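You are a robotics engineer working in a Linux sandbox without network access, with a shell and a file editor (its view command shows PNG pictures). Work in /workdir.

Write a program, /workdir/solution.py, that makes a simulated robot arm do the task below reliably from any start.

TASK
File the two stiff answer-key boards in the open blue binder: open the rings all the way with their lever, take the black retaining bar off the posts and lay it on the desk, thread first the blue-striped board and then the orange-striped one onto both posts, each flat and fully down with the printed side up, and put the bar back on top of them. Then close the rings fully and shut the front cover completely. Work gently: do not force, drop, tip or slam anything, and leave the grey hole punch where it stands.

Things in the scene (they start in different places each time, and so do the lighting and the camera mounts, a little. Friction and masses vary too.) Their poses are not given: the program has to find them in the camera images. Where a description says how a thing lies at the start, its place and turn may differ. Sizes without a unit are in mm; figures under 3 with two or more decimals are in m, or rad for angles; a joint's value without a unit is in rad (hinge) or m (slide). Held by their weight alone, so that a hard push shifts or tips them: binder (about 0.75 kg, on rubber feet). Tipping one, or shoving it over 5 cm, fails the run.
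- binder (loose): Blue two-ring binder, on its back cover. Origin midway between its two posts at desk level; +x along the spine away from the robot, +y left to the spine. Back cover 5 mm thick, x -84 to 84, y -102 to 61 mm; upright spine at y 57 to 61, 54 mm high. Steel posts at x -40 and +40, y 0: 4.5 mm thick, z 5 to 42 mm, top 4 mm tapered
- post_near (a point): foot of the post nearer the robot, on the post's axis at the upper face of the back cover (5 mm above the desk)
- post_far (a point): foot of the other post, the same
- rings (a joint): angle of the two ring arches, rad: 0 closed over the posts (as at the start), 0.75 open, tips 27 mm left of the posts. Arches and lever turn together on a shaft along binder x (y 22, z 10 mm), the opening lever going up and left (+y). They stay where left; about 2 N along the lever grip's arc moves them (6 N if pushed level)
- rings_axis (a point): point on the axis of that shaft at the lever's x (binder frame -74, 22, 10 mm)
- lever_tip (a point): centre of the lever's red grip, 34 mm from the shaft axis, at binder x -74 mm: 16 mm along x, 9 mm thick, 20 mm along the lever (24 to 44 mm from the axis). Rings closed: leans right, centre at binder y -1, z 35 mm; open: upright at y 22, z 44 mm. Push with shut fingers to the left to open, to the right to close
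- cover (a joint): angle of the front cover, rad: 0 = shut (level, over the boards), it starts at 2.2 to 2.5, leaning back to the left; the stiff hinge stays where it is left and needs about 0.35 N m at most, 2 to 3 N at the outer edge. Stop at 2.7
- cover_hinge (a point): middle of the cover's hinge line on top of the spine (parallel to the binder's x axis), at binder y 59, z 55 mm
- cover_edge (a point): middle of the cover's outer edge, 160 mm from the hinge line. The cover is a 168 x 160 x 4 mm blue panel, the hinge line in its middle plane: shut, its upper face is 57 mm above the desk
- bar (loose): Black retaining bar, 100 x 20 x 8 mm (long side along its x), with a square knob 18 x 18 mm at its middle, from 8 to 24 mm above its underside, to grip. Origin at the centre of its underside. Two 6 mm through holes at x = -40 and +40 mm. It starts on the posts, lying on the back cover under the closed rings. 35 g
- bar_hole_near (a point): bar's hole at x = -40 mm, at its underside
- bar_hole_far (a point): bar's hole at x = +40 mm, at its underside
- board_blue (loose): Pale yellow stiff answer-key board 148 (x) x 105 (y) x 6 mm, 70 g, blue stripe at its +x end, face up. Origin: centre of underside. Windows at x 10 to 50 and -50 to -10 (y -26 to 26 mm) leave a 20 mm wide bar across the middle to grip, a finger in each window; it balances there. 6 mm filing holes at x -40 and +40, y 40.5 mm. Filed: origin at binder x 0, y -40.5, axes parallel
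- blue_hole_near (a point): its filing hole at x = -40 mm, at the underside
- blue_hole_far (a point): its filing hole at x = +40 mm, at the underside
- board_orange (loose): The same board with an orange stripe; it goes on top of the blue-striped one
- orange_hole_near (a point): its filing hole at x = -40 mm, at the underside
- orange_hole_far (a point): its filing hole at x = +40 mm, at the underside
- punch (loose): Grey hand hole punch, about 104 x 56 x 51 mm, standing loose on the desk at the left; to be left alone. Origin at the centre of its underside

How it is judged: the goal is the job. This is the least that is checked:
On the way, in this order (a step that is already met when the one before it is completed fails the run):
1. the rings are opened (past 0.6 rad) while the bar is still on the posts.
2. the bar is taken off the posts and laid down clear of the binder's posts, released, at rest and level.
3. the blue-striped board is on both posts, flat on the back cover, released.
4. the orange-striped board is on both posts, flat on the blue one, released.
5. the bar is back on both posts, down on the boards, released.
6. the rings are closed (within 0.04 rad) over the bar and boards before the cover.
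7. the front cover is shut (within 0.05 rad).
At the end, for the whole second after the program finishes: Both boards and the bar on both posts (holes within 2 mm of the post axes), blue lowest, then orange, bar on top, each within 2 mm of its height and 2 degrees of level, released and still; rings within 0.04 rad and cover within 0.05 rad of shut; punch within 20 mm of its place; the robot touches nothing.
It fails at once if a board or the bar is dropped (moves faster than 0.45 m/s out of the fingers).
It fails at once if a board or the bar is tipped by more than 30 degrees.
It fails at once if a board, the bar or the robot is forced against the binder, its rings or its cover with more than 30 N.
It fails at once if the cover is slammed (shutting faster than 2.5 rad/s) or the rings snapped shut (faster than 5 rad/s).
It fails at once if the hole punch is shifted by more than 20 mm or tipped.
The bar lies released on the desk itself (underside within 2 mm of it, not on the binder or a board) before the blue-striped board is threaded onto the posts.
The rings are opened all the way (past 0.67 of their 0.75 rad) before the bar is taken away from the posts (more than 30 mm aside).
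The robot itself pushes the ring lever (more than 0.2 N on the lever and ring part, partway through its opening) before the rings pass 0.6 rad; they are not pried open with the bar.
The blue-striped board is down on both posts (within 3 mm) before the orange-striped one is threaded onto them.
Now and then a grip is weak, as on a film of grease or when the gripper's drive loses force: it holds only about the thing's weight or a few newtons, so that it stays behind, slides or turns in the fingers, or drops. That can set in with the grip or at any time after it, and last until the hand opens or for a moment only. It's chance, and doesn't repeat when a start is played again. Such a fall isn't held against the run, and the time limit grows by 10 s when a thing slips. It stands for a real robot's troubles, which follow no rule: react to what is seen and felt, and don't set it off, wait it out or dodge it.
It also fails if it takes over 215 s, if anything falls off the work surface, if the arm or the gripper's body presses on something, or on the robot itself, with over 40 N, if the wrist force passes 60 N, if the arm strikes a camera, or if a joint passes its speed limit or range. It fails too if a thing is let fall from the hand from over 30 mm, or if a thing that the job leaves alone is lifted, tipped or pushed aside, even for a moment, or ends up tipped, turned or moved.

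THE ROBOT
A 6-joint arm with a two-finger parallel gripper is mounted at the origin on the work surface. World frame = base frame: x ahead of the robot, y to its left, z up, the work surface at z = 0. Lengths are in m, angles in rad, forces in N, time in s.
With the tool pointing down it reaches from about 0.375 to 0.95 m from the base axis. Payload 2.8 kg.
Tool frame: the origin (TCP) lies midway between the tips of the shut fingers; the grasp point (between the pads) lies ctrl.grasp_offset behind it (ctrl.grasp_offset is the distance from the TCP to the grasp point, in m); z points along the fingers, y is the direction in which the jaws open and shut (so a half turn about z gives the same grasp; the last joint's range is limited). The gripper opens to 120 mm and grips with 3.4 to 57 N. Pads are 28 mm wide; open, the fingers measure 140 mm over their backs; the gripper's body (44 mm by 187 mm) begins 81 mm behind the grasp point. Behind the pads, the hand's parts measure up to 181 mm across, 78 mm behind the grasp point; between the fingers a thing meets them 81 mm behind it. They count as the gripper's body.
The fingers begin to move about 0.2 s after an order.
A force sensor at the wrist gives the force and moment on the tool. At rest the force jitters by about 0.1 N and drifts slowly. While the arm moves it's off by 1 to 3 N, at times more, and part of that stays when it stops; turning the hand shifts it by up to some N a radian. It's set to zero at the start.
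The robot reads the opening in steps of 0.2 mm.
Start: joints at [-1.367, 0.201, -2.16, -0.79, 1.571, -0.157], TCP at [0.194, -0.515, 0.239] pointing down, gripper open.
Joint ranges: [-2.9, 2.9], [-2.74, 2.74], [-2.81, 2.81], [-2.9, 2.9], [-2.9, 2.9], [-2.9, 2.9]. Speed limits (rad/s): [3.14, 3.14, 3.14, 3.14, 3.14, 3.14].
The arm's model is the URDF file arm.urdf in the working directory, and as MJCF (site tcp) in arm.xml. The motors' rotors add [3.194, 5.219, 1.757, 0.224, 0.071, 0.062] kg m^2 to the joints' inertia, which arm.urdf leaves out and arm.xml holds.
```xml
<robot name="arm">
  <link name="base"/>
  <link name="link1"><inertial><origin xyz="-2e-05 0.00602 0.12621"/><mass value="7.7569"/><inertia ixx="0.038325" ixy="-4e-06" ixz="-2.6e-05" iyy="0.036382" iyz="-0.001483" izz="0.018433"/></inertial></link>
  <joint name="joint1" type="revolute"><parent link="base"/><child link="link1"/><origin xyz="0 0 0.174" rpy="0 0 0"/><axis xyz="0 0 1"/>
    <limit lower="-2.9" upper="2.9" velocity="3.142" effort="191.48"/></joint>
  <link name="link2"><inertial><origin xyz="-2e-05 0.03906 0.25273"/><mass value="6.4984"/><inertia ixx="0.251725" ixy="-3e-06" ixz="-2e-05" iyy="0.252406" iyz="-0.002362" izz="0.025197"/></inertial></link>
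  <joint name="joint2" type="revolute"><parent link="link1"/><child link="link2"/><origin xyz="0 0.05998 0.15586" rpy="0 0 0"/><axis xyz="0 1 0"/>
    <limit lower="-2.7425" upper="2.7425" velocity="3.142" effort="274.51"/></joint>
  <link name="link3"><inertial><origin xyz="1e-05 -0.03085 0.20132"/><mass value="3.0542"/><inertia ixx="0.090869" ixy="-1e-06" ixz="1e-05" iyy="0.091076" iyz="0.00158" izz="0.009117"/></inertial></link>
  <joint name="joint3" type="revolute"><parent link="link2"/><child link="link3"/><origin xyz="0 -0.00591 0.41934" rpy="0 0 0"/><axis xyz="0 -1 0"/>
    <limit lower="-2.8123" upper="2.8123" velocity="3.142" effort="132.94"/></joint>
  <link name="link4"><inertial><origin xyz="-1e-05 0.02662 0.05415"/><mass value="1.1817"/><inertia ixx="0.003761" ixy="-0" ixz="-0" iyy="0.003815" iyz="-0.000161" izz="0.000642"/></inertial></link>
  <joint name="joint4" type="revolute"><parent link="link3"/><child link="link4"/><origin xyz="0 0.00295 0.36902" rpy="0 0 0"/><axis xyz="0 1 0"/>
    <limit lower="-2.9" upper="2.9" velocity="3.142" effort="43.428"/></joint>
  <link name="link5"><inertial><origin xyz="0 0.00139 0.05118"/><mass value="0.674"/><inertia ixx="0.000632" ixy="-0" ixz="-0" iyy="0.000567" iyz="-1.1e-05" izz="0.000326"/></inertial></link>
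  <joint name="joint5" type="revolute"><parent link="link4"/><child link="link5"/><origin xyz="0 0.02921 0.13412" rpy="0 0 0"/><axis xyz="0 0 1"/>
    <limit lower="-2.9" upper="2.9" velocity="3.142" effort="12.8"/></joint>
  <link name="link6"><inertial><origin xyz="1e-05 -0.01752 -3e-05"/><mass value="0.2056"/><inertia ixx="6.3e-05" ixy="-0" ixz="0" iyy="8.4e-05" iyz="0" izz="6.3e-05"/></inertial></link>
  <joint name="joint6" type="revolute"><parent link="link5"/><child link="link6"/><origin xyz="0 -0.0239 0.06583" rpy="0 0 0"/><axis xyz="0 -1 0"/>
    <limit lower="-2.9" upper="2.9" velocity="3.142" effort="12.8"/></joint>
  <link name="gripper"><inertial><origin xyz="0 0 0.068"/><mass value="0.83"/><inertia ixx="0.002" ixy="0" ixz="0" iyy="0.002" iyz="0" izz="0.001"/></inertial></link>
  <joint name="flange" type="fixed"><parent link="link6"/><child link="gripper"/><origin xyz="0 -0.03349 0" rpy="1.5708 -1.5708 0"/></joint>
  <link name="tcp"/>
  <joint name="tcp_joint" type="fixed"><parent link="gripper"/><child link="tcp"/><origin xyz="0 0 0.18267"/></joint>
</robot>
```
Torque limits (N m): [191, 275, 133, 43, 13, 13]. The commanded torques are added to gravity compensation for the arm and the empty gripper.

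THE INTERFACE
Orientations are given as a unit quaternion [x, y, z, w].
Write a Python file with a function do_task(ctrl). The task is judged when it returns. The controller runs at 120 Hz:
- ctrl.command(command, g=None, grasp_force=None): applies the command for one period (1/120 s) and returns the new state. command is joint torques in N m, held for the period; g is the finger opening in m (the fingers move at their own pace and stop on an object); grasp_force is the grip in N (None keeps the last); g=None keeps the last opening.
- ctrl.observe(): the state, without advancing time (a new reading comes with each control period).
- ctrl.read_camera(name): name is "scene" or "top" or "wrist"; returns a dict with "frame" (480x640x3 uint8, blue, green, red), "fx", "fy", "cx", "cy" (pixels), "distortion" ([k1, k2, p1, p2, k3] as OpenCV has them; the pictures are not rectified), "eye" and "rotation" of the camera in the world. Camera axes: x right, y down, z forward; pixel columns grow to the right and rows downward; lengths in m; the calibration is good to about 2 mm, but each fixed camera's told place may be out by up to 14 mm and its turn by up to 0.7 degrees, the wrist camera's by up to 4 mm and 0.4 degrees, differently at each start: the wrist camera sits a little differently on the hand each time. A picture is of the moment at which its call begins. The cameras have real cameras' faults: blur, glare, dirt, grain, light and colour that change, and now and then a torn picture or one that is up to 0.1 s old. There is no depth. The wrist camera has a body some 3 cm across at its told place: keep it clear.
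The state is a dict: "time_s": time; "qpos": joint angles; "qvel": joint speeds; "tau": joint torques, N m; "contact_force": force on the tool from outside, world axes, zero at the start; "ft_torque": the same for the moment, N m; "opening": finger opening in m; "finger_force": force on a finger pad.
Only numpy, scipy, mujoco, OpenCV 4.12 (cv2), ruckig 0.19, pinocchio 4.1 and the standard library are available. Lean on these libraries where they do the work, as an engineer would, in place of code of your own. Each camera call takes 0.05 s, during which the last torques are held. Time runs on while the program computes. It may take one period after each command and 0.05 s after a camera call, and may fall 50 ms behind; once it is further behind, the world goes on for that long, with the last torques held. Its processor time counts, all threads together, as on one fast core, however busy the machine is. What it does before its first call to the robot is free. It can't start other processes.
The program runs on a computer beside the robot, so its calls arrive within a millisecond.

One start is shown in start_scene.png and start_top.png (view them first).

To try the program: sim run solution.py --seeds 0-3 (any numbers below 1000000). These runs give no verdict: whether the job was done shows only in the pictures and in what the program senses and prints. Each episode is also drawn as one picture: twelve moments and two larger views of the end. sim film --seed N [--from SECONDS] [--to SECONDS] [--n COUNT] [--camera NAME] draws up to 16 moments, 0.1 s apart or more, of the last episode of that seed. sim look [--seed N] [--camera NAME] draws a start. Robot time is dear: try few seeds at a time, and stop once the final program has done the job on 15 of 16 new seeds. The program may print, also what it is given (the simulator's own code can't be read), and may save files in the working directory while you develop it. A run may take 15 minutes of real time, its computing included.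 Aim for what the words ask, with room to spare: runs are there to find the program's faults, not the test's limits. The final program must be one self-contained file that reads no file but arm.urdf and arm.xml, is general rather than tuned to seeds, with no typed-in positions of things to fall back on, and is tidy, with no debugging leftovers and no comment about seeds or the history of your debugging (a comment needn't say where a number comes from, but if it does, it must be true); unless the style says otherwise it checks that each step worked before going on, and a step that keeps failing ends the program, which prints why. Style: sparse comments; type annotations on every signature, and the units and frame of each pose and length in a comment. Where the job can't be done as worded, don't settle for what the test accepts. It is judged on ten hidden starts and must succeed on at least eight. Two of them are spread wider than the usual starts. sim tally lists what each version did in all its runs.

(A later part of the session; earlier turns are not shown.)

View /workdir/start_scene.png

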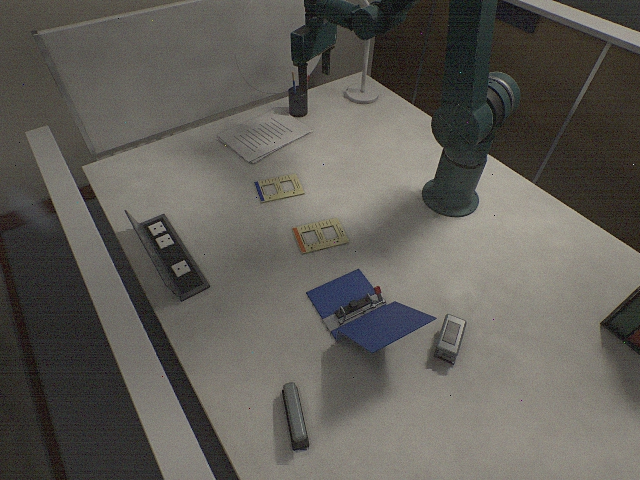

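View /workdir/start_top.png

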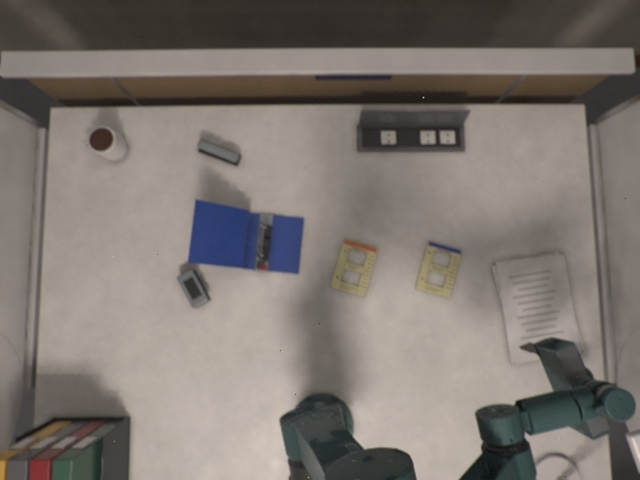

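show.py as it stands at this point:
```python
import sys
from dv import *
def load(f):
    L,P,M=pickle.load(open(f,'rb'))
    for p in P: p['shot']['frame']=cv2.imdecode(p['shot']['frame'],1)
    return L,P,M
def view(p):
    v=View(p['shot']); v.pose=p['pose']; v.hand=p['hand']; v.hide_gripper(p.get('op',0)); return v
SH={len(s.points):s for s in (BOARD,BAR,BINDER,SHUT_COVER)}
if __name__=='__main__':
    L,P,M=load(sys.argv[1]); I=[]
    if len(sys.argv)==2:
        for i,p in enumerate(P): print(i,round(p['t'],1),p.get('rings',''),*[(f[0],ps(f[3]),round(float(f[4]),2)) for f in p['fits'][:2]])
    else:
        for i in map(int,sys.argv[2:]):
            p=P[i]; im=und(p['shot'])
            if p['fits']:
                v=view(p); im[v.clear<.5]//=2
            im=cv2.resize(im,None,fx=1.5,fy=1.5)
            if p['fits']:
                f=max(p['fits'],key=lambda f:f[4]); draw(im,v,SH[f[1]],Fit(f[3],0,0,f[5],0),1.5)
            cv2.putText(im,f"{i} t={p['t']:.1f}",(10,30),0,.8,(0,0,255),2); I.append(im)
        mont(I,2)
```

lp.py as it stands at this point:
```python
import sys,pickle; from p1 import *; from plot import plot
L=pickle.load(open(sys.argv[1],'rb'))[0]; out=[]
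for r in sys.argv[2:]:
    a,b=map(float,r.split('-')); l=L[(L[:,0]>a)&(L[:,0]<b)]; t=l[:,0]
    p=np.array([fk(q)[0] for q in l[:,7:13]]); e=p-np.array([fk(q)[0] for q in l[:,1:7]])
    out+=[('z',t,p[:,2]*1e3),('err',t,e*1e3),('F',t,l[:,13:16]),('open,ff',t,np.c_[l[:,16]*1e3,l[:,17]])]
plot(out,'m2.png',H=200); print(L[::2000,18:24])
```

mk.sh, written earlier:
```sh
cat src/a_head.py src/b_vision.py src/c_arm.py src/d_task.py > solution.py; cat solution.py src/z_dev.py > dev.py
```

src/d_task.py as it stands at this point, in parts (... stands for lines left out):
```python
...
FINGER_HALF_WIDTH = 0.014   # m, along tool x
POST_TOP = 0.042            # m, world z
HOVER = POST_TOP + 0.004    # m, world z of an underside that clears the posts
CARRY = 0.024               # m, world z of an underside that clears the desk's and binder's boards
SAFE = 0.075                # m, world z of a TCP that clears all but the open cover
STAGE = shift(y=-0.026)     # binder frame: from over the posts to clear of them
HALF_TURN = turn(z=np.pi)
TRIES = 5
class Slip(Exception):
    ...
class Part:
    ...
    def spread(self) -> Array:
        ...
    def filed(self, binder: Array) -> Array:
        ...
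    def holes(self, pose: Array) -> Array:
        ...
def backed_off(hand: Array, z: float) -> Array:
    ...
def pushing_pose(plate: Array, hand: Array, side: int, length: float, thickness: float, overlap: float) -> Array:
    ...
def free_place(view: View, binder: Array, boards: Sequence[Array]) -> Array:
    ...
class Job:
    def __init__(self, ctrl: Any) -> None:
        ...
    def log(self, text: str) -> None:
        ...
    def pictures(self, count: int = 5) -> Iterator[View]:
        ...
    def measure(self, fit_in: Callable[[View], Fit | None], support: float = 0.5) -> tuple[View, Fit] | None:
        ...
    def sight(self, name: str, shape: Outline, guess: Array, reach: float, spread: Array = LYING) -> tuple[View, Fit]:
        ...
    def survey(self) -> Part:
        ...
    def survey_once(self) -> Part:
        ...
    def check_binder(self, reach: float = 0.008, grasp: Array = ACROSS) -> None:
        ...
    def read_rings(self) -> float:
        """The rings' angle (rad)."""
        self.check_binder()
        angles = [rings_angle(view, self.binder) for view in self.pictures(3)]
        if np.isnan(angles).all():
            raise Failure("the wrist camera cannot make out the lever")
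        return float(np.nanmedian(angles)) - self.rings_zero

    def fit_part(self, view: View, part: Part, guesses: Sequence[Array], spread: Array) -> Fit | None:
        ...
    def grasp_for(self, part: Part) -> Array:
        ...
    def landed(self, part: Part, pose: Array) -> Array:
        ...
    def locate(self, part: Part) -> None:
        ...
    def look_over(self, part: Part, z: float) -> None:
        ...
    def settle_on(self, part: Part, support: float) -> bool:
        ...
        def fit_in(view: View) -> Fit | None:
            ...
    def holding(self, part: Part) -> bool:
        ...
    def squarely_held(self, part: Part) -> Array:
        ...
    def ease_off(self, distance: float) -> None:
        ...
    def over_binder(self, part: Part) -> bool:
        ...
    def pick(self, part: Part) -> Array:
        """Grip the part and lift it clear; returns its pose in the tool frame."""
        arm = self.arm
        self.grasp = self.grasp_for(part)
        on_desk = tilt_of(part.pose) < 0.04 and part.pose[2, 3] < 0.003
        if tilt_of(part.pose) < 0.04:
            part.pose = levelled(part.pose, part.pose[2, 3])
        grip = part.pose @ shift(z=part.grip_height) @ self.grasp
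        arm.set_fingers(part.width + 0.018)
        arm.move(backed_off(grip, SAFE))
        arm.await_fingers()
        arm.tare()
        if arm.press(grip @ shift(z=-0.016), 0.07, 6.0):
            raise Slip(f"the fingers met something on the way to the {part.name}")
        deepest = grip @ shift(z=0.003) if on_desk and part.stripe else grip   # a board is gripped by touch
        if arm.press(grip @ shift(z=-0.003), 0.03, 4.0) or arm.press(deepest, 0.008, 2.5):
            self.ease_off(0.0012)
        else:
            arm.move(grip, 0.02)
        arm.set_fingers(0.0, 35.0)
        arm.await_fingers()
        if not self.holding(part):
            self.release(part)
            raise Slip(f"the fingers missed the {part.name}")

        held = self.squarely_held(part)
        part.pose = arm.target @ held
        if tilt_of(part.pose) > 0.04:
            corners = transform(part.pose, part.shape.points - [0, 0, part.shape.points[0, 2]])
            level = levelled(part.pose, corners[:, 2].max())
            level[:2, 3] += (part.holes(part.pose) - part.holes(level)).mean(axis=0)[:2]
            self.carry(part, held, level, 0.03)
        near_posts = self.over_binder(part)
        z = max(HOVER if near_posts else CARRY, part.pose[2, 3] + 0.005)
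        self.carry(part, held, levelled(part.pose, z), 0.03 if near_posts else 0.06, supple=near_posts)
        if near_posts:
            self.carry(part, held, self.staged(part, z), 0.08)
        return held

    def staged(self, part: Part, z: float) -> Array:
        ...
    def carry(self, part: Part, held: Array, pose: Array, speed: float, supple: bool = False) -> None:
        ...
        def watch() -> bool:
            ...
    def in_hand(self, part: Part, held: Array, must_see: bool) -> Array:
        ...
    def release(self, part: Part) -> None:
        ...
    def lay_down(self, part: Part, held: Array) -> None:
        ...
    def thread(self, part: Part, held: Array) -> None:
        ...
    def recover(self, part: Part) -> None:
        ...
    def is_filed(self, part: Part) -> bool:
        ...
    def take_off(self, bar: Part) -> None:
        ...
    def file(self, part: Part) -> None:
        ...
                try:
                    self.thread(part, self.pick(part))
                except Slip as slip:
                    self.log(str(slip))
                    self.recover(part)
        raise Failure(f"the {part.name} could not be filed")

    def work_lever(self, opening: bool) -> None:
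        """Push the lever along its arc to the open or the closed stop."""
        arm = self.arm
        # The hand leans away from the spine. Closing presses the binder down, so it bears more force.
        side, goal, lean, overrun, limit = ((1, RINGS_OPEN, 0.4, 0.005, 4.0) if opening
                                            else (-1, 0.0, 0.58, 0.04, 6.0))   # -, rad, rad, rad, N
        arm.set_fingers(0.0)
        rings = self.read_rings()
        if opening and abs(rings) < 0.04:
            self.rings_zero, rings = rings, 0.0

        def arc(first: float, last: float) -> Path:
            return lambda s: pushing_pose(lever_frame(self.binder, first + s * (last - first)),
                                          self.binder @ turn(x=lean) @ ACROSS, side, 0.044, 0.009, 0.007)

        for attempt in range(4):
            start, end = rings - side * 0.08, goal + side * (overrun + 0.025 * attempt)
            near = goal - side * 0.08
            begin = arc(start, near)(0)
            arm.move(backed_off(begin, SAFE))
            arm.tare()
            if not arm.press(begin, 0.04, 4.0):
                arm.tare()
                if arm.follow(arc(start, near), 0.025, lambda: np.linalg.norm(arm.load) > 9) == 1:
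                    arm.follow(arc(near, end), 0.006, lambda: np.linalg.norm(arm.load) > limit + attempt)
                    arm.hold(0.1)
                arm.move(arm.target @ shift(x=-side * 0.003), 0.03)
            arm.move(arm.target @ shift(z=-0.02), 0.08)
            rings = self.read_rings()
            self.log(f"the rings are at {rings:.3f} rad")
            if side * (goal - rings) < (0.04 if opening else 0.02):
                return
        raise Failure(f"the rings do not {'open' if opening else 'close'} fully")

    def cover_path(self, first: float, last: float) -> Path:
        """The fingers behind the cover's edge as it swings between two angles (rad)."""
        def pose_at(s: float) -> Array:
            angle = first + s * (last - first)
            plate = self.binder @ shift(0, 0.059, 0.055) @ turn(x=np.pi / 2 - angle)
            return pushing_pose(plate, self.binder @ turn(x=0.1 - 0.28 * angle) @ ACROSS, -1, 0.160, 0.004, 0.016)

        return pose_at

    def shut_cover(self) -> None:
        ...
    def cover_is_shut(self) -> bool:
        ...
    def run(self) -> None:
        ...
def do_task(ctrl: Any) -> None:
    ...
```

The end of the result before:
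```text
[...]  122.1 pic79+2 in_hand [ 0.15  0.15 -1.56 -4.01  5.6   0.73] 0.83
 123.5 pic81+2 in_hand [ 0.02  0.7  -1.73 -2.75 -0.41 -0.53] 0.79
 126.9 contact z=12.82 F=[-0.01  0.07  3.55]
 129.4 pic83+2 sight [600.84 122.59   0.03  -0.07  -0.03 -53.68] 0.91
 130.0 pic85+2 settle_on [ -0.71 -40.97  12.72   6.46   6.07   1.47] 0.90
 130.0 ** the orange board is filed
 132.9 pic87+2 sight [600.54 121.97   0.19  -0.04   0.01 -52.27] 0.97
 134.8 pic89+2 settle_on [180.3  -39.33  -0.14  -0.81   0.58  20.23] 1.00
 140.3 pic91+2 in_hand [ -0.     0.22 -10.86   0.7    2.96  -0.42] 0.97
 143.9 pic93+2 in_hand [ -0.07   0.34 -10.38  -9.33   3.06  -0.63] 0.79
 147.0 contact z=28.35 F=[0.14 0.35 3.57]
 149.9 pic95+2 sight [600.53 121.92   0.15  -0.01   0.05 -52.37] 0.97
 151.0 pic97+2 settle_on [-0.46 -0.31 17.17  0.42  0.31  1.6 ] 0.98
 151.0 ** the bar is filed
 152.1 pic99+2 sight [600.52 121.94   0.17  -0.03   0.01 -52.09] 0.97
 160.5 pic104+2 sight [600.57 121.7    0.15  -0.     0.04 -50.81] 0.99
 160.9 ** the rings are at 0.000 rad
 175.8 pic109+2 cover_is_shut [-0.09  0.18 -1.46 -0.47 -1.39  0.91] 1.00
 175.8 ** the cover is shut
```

```bash
cd /workdir; python3 show.py d/r_4009_-60.pkl 52 70 72 77; python3 lp.py d/r_4009_-60.pkl 19-24 109-113 >/dev/null
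```

View /workdir/m.png

View /workdir/m2.png

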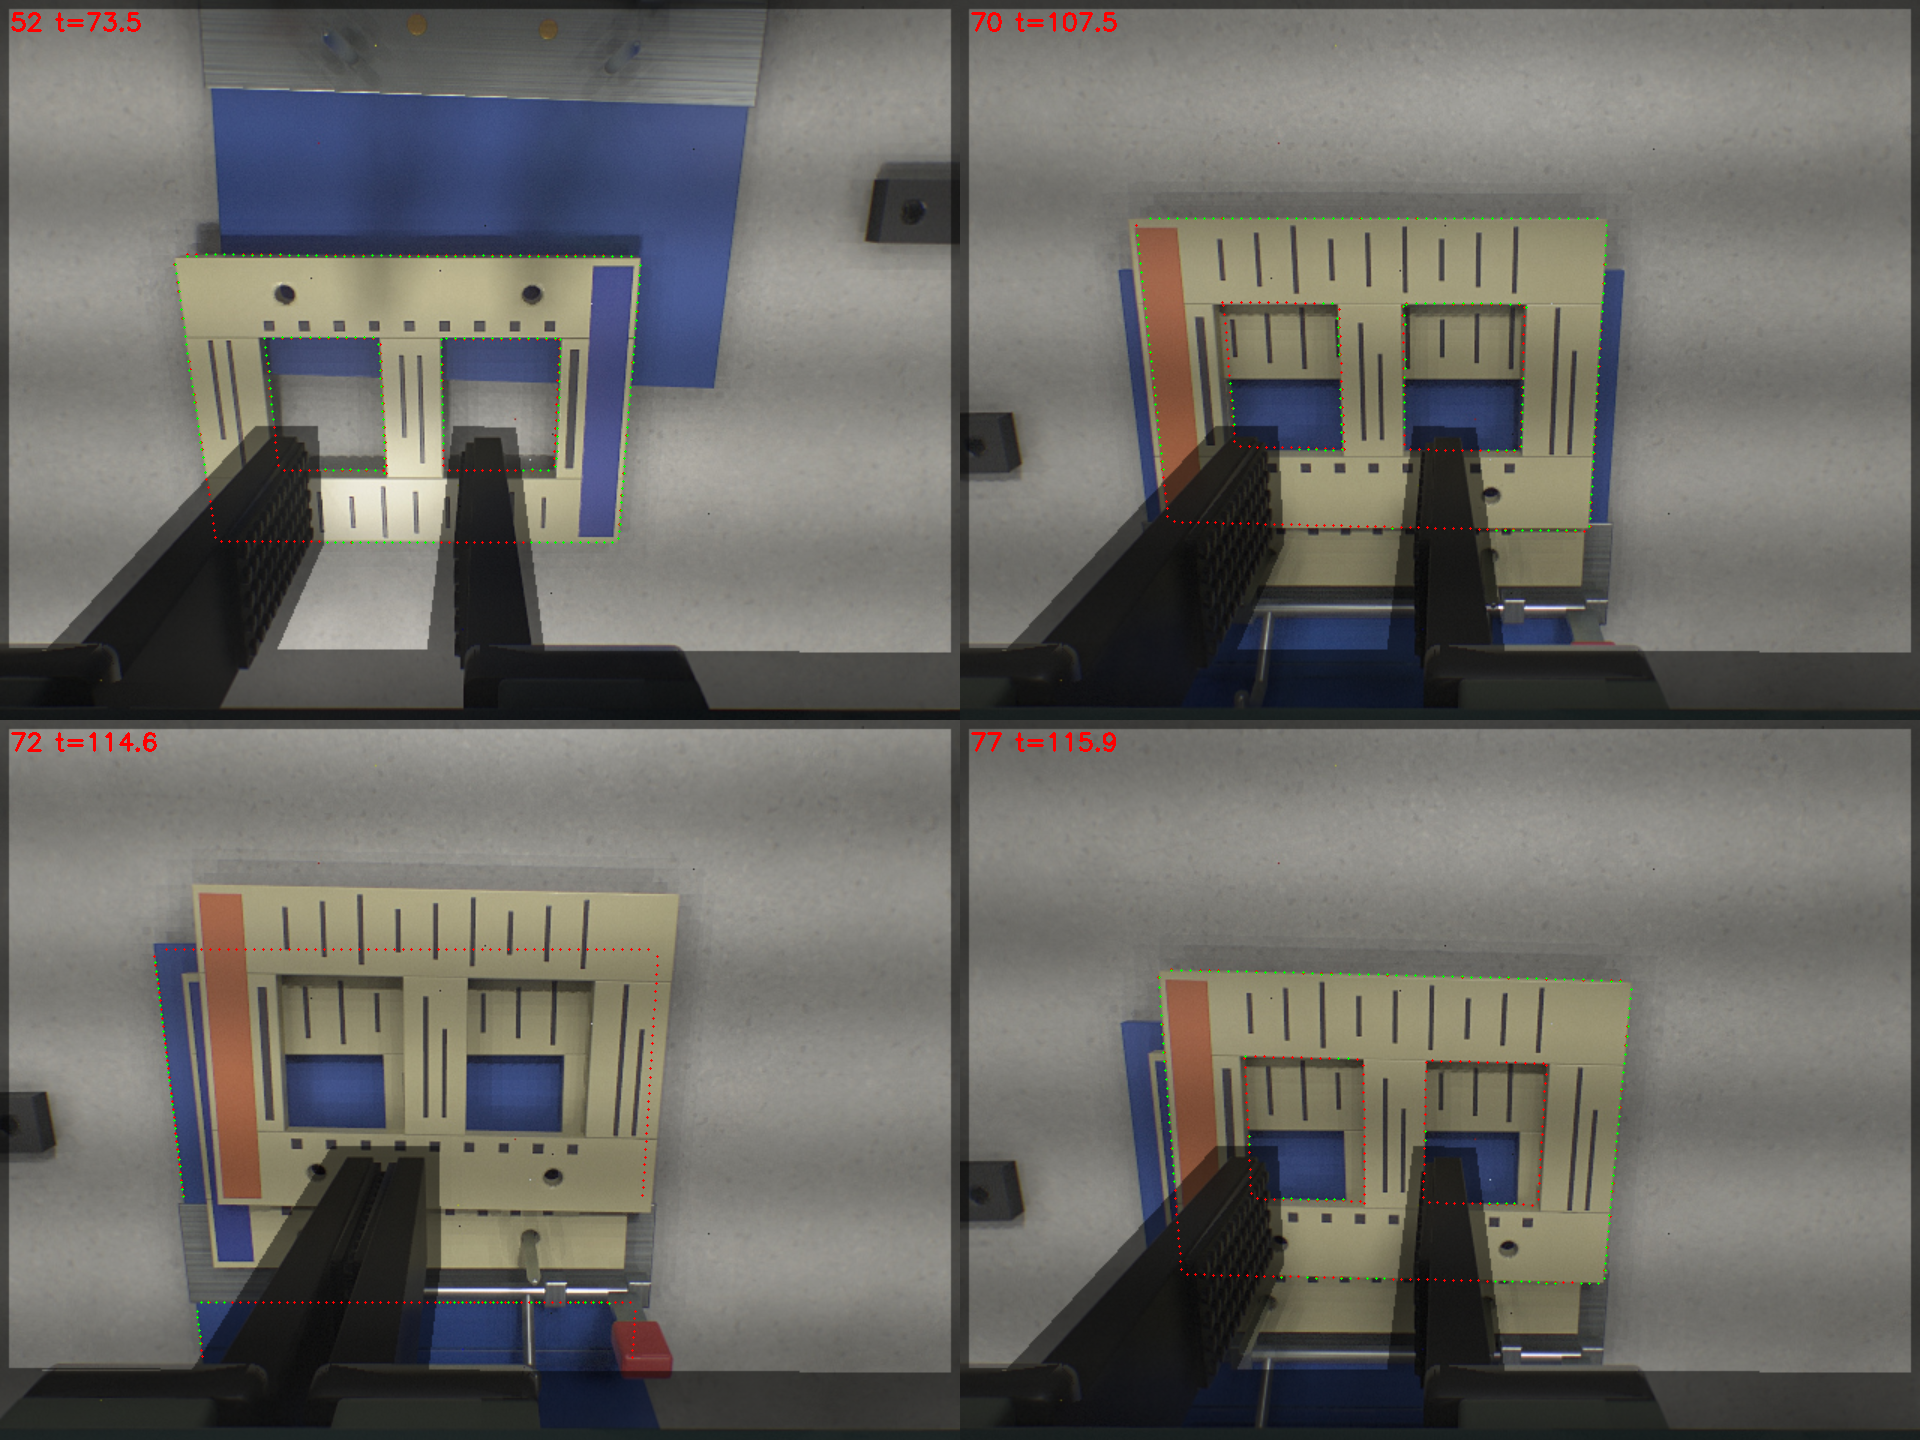

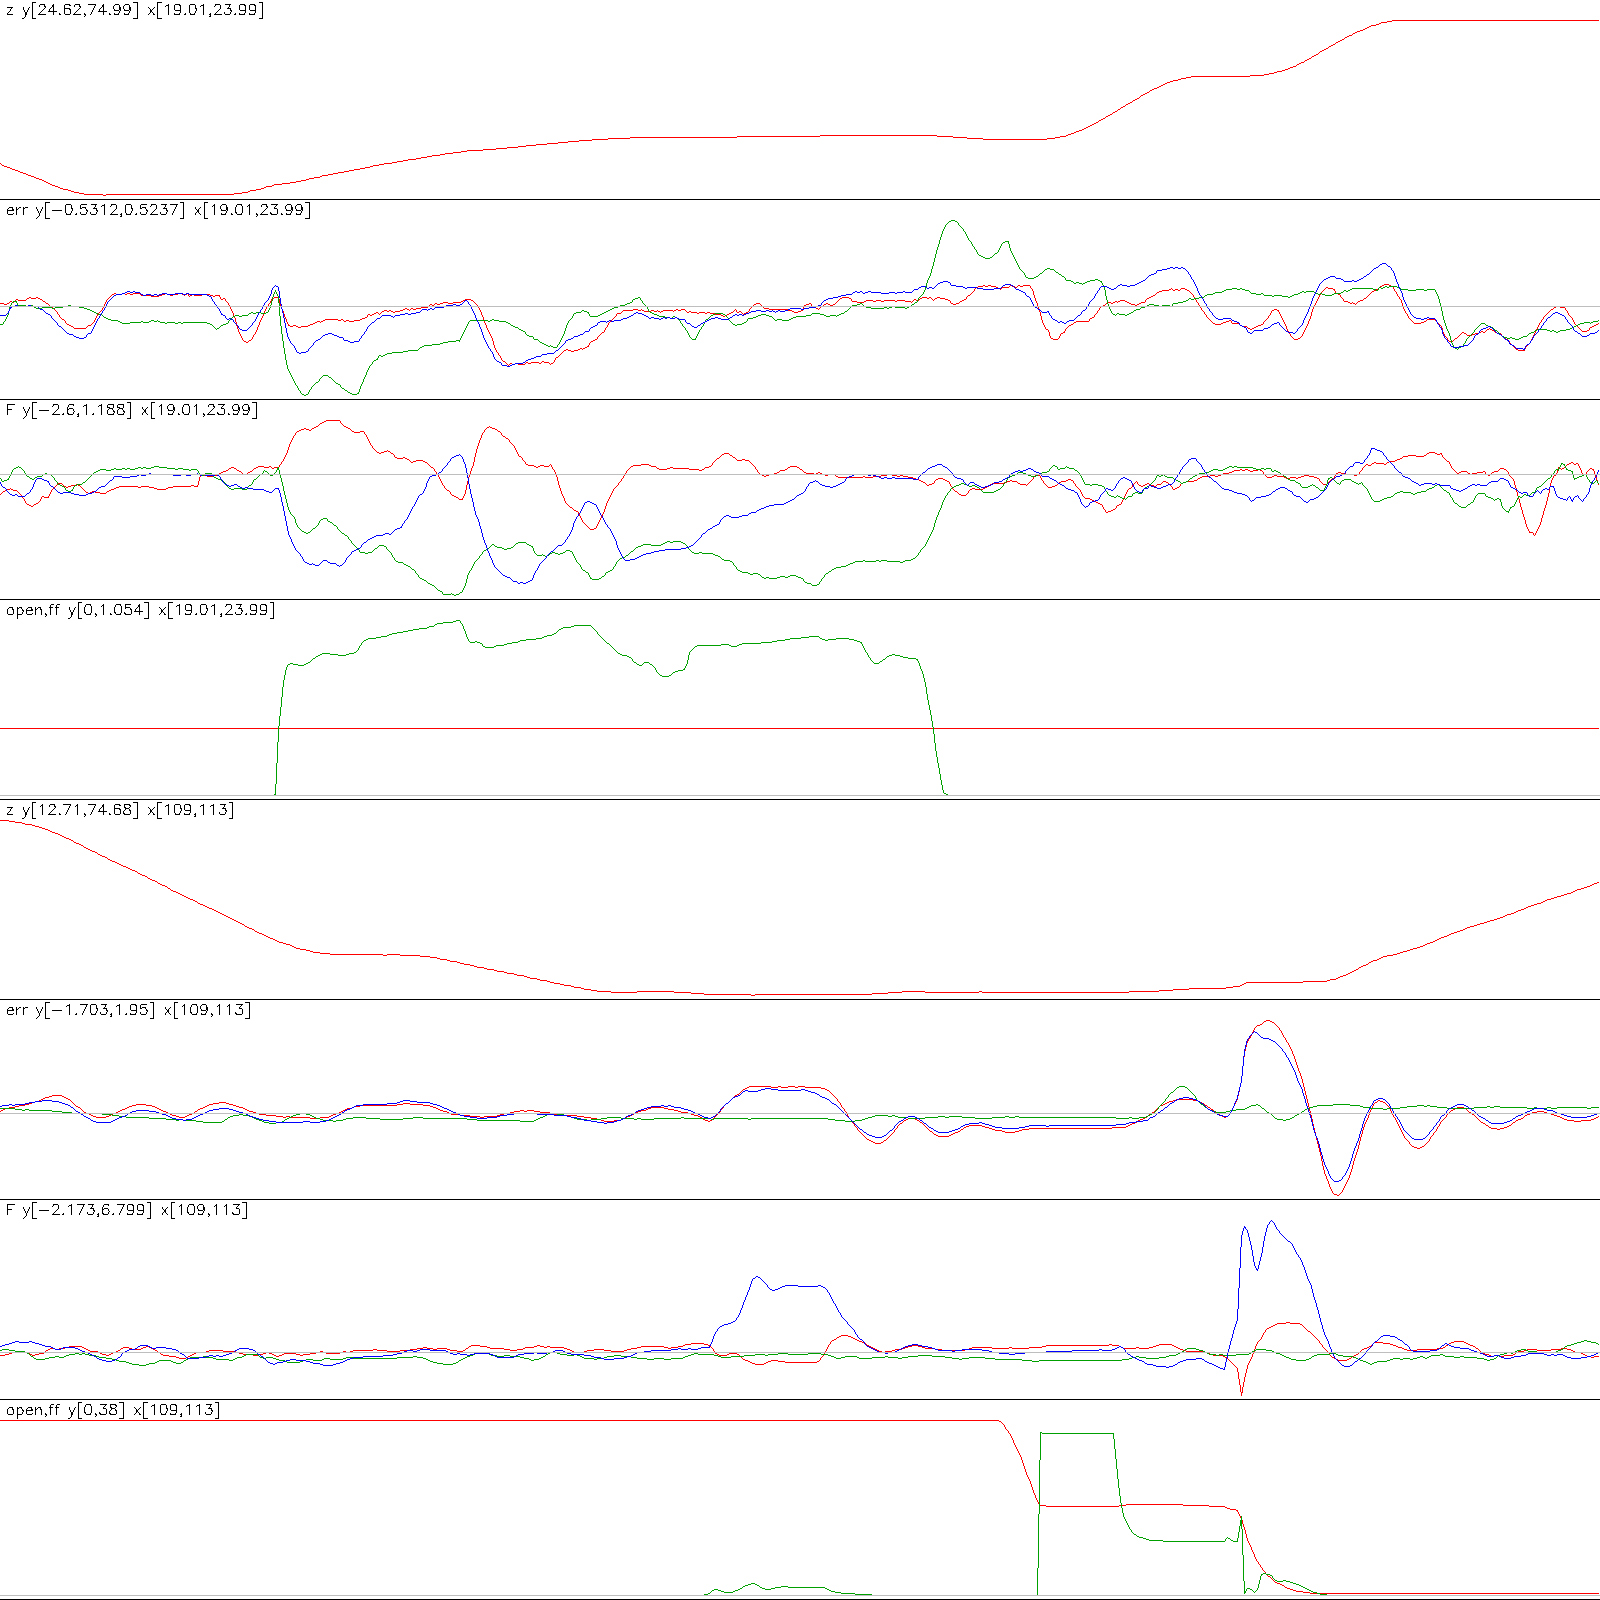

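```bash
cd /workdir; python3 - <<'E'
def rep(s,a,b):
    assert a in s,a
    return s.replace(a,b)
def cut(s,a,b,n):
    i=s.index(a); j=s.index(b,i); return s[:i]+n+s[j:]
s=open('src/d_task.py').read()
s=cut(s,'    def work_lever','    def cover_path','''    def lever_path(self, first: float, last: float, side: int) -> Path:
        """The fingers against the lever as the rings turn between two angles (rad); side 1 opens, -1 closes."""
        def pose_at(s: float) -> Array:
            rings = first + s * (last - first)
            if side > 0:   # sliding down the lever as it rises keeps the binder on its feet
                lean, overlap = 0.5 * (RINGS_OPEN - rings), 0.005 + 0.008 * max(rings - 0.25, 0)   # rad, m
            else:          # leaning well over keeps the fingertips off the spine
                lean, overlap = 0.58, 0.007
            hand = self.binder @ turn(x=lean) @ ACROSS
            return pushing_pose(lever_frame(self.binder, rings), hand, side, 0.044, 0.009, overlap)

        return pose_at

    def work_lever(self, opening: bool) -> None:
        """Push the lever along its arc to the open or the closed stop."""
        arm = self.arm
        side, goal = (1, RINGS_OPEN) if opening else (-1, 0.0)
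        overrun, limit, tolerance = (0.012, 4.5, 0.04) if opening else (0.04, 6.0, 0.02)   # rad, N, rad
        arm.set_fingers(0.0)
        rings = self.read_rings()
        if opening and abs(rings) < 0.04:
            self.rings_zero, rings = rings, 0.0
        for attempt in range(TRIES):
            near, end = goal - side * 0.08, goal + side * (overrun + 0.02 * attempt)
            swing = self.lever_path(rings - side * 0.08, near, side)
            arm.move(backed_off(swing(0), SAFE))
            arm.tare()
            if not arm.press(swing(0), 0.04, 4.0):
                arm.tare()
                if arm.follow(swing, 0.025, lambda: np.linalg.norm(arm.load) > 9) == 1:
                    arm.follow(self.lever_path(near, end, side), 0.006,
                               lambda: np.linalg.norm(arm.load) > limit + attempt)
                    arm.hold(0.1)
                arm.move(arm.target @ shift(x=-side * 0.003), 0.03)
            arm.move(backed_off(arm.target, SAFE), 0.1)
            rings = self.read_rings()
            self.log(f"the rings are at {rings:.3f} rad")
            if side * (goal - rings) < tolerance:
                return
        raise Failure(f"the rings do not {'open' if opening else 'close'} fully")

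''')
s=rep(s,'''        self.check_binder()
        angles''','''        self.check_binder(0.025)
        angles''')
s=rep(s,'''        on_desk = tilt_of(part.pose) < 0.04 and part.pose[2, 3] < 0.003
        if tilt_of(part.pose) < 0.04:
''','''        leaning = tilt_of(part.pose) > 0.07
        on_desk = not leaning and part.pose[2, 3] < 0.003
        if not leaning:
''')
s=rep(s,'        if tilt_of(part.pose) > 0.04:\n','        if leaning:   # swing it level about its holes, which may be on the posts\n')
open('src/d_task.py','w').write(s)
E
sh mk.sh; rm d/r_*; sim run dev.py --seeds 3-6; for f in d/r_*.txt; do echo $f; grep -E "sight" $f | sed -n '9,10p'; grep -vE "sight|\*\*" $f; done
```

```text
seed 3: ran (58.37 s, 2.29 s of it while the program computed)
  peaks (forces smoothed over 0.04 s; joint_speed as a share of its limit): {'wrist_N': 4.34, 'joint_speed': 0.56}
  printed:
      26.8 s  the rings are at 0.755 rad
      41.2 s  the bar lies on the desk
      45.9 s  looking for the blue board
      56.2 s  giving up: the blue board cannot be found
    tag 4223_162
seed 4: ran (127.57 s, 0.63 s of it while the program computed)
  peaks (forces smoothed over 0.04 s; joint_speed as a share of its limit): {'wrist_N': 7.47, 'joint_speed': 0.56}
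  printed:
      26.9 s  the rings are at 0.750 rad
      41.4 s  the bar lies on the desk
      61.9 s  the blue board is filed
      82.3 s  the orange board is filed
     101.3 s  the bar is filed
     110.8 s  the rings are at 0.010 rad
     125.7 s  the cover is shut
    tag 3944_51
seed 5: ran (137.07 s, 0.58 s of it while the program computed)
  peaks (forces smoothed over 0.04 s; joint_speed as a share of its limit): {'wrist_N': 7.28, 'joint_speed': 0.56}
  printed:
      26.6 s  the rings are at 0.745 rad
      41.0 s  the bar lies on the desk
      63.1 s  the blue board is filed
      81.9 s  the orange board is filed
      89.7 s  the bar slipped out of the fingers
     110.8 s  the bar is filed
     120.4 s  the rings are at 0.005 rad
     135.2 s  the cover is shut
    tag 4058_286
seed 6: ran (124.79 s, 0.62 s of it while the program computed)
  peaks (forces smoothed over 0.04 s; joint_speed as a share of its limit): {'wrist_N': 6.86, 'joint_speed': 0.56}
  printed:
      26.1 s  the rings are at 0.725 rad
      40.6 s  the bar lies on the desk
      62.0 s  the blue board is filed
      79.9 s  the orange board is filed
      98.5 s  the bar is filed
     108.0 s  the rings are at 0.005 rad
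     122.9 s  the cover is shut
    tag 4295_46
seed 3 drawn, picture: /workdir/pics/film_11_3.png
seed 4 drawn, picture: /workdir/pics/film_11_4.png
seed 5 drawn, picture: /workdir/pics/film_11_5.png
seed 6 drawn, picture: /workdir/pics/film_11_6.png
4 run
d/r_3944_51.txt
  16.0 pic18+2 sight [586.99 190.77  -0.35   0.03   0.   -96.37] 1.00
  26.5 pic23+2 sight [586.99 190.78  -0.33   0.03   0.01 -96.62] 0.96
mount [ 0.81  1.55 -2.25  2.55  0.8   1.  ]
  38.1 contact z=10.68 F=[0.34 0.01 2.62]
  41.4 pic28+2 settle_on [179.42 -39.65   0.27  -0.17  -0.17  -1.04] 0.97
  45.4 pic32+2 settle_on [  77.85 -294.05   -0.07    7.71    2.38   27.74] 1.00
  49.1 contact z=0.06 F=[-1.72  0.73  4.37]
  51.0 pic34+2 in_hand [ 0.23 -0.38 -2.19  7.41 10.79 -2.43] 0.96
  54.9 pic36+2 in_hand [ 0.01 -0.35 -2.08  6.63  2.85 -0.8 ] 0.99
  58.6 contact z=6.55 F=[-0.1  -0.31  3.54]
  61.9 pic40+2 settle_on [ -0.51 -40.14   6.23   8.25  -1.8    1.43] 1.00
  65.4 pic44+2 settle_on [ -82.05 -491.73   -4.18  -19.83   44.48   63.16] 0.88
  68.5 contact z=0.04 F=[-2.25  1.56  6.47]
  70.4 pic46+2 in_hand [ 0.03  1.03 -1.79 -0.84 -3.71  2.47] 0.94
  75.6 pic48+2 in_hand [ 0.23  0.1  -2.21 -2.04  6.06  3.19] 0.68
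  79.0 contact z=12.46 F=[0.08 0.18 3.16]
  82.3 pic52+2 settle_on [ -0.51 -39.62  12.28 -25.94  -8.53   1.43] 0.75
  84.9 pic56+2 settle_on [179.46 -39.7    0.13  -0.72  -0.04  -2.07] 0.95
  90.5 pic58+2 in_hand [  0.05   0.24 -11.39  -0.04   0.16   1.77] 0.71
  94.0 pic60+2 in_hand [ -0.03   0.36 -11.01  -7.9    3.46   0.9 ] 0.90
  97.2 contact z=28.21 F=[-0.05 -0.15  3.39]
 101.3 pic64+2 settle_on [-0.57 -0.29 17.12  0.29  0.18 -2.25] 0.88
 125.7 pic76+2 cover_is_shut [-0.3   0.03 -1.74  0.96  2.46  0.24] 1.00
d/r_4058_286.txt
  15.9 pic18+2 sight [547.55 204.13  -0.25   0.01   0.01 -53.82] 0.99
  26.2 pic23+2 sight [547.56 204.17  -0.21  -0.02   0.   -53.88] 0.96
mount [ 0.09  2.93 -0.31  0.21 -1.16 -1.22]
  37.8 contact z=10.67 F=[ 0.42 -0.06  2.72]
  41.0 pic28+2 settle_on [179.68 -39.92   0.25  -0.04   0.11   1.5 ] 0.75
  45.7 pic32+2 settle_on [ -88.15 -470.47    0.23   10.45   -0.93 -295.45] 1.00
  49.3 contact z=0.04 F=[-0.91  0.91  2.67]
  51.1 pic34+2 in_hand [-0.04  0.09 -1.29  2.83 -4.25  0.05] 0.99
  56.2 pic36+2 in_hand [-0.12  0.06 -1.52  4.38 -6.05 -0.34] 0.98
  59.8 contact z=6.59 F=[-0.28  0.27  3.5 ]
  63.1 pic40+2 settle_on [ -0.39 -40.59   6.32  12.32  -2.8    0.25] 0.97
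  65.9 pic44+2 settle_on [ -18.34 -314.99   -0.62    3.03   -1.18  244.09] 1.00
  69.5 contact z=0.05 F=[-1.21  0.43  2.54]
  71.3 pic46+2 in_hand [-0.17  0.13 -1.72  0.08 -6.78 -0.5 ] 0.95
  75.3 pic48+2 in_hand [-0.09 -0.37 -1.86 -5.52 -5.49  2.33] 0.82
  78.7 contact z=12.60 F=[-0.46 -0.1   3.72]
  81.9 pic52+2 settle_on [ -0.26 -40.36  12.32   4.94  -7.02   1.85] 0.83
  84.5 pic56+2 settle_on [179.74 -39.95   0.25  -0.06   0.29   1.67] 0.75
  94.5 pic60+2 settle_on [180.09 -39.99   0.22  -0.01   0.07   1.3 ] 0.75
 100.0 pic62+2 in_hand [  0.02   0.15 -11.24  -0.31   0.06  -1.15] 0.96
 103.6 pic64+2 in_hand [ -0.01   0.16 -11.11  -5.31   1.93  -1.5 ] 0.73
 106.7 contact z=28.36 F=[-0.08  0.05  3.87]
 110.8 pic68+2 settle_on [-0.28 -0.14 17.13 -0.08  0.33 -0.85] 0.84
 135.2 pic80+2 cover_is_shut [-0.09 -0.09 -1.66  1.23  0.17  0.74] 1.00
d/r_4223_162.txt
  16.2 pic18+2 sight [543.86 151.18  -0.24   0.13  -0.01  53.99] 0.78
  26.4 pic23+2 sight [543.8  151.19  -0.2    0.14  -0.01  53.88] 0.77
mount [-15.7    1.26  -0.7   15.17  78.23 -12.59]
  38.0 contact z=10.48 F=[-0.34  0.11  2.98]
  41.2 pic28+2 settle_on [180.6  -39.47   0.4    0.62   0.02   3.28] 0.75
  45.9 pic32+5 settle_on NONE
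d/r_4295_46.txt
  15.8 pic18+2 sight [519.55 167.85   0.45   0.08   0.07 -26.71] 0.99
  25.7 pic23+2 sight [519.57 167.93   0.53   0.04   0.   -27.23] 0.97
mount [-0.58 -0.67  2.54  2.7   1.91  0.58]
  37.3 contact z=10.65 F=[ 0.05 -0.27  2.77]
  40.6 pic28+2 settle_on [179.42 -39.82  -0.47  -0.29   0.18   0.7 ] 1.00
  45.0 pic32+2 settle_on [ -73.73 -445.67   -0.5     6.87    0.88  141.83] 0.98
  48.4 contact z=0.04 F=[-1.27  1.27  2.85]
  50.2 pic34+2 in_hand [-0.1   0.16 -1.3  -4.55 -3.03  2.31] 0.97
  55.2 pic36+2 in_hand [-0.01 -0.48 -1.36 -4.66  4.67  0.66] 0.89
  58.9 contact z=6.58 F=[-0.88  0.55  3.5 ]
  62.0 pic40+2 settle_on [ -0.21 -40.67   5.53   2.54   0.59  -1.78] 0.98
  64.6 pic44+2 settle_on [  35.76 -248.45   -0.39    6.24   -3.87  232.97] 1.00
  68.0 contact z=0.06 F=[-1.16  0.84  2.79]
  69.8 pic46+2 in_hand [-0.04  0.15 -1.17 -0.91 -4.27  3.88] 0.97
  73.4 pic48+2 in_hand [-0.   -0.58 -1.29 -2.36 -0.58  1.27] 0.79
  76.8 contact z=12.58 F=[-0.37  0.11  3.44]
  79.9 pic52+2 settle_on [ -0.26 -40.43  11.81   2.66  -0.06  -2.9 ] 0.90
  82.4 pic56+2 settle_on [179.46 -39.72  -0.42  -0.15   0.35   0.46] 1.00
  87.9 pic58+2 in_hand [ -0.01   0.03 -10.67  -0.14   0.41  -0.27] 0.69
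  91.5 pic60+2 in_hand [ -0.08   0.15 -10.17  -8.9    4.34  -1.79] 0.87
  94.5 contact z=28.46 F=[-0.77  0.09  3.91]
  98.5 pic64+2 settle_on [-0.46 -0.17 17.06  0.31  0.19 -1.03] 0.89
 122.9 pic76+2 cover_is_shut [-0.07  0.16 -1.45 -0.45 -1.73  0.1 ] 1.00
```

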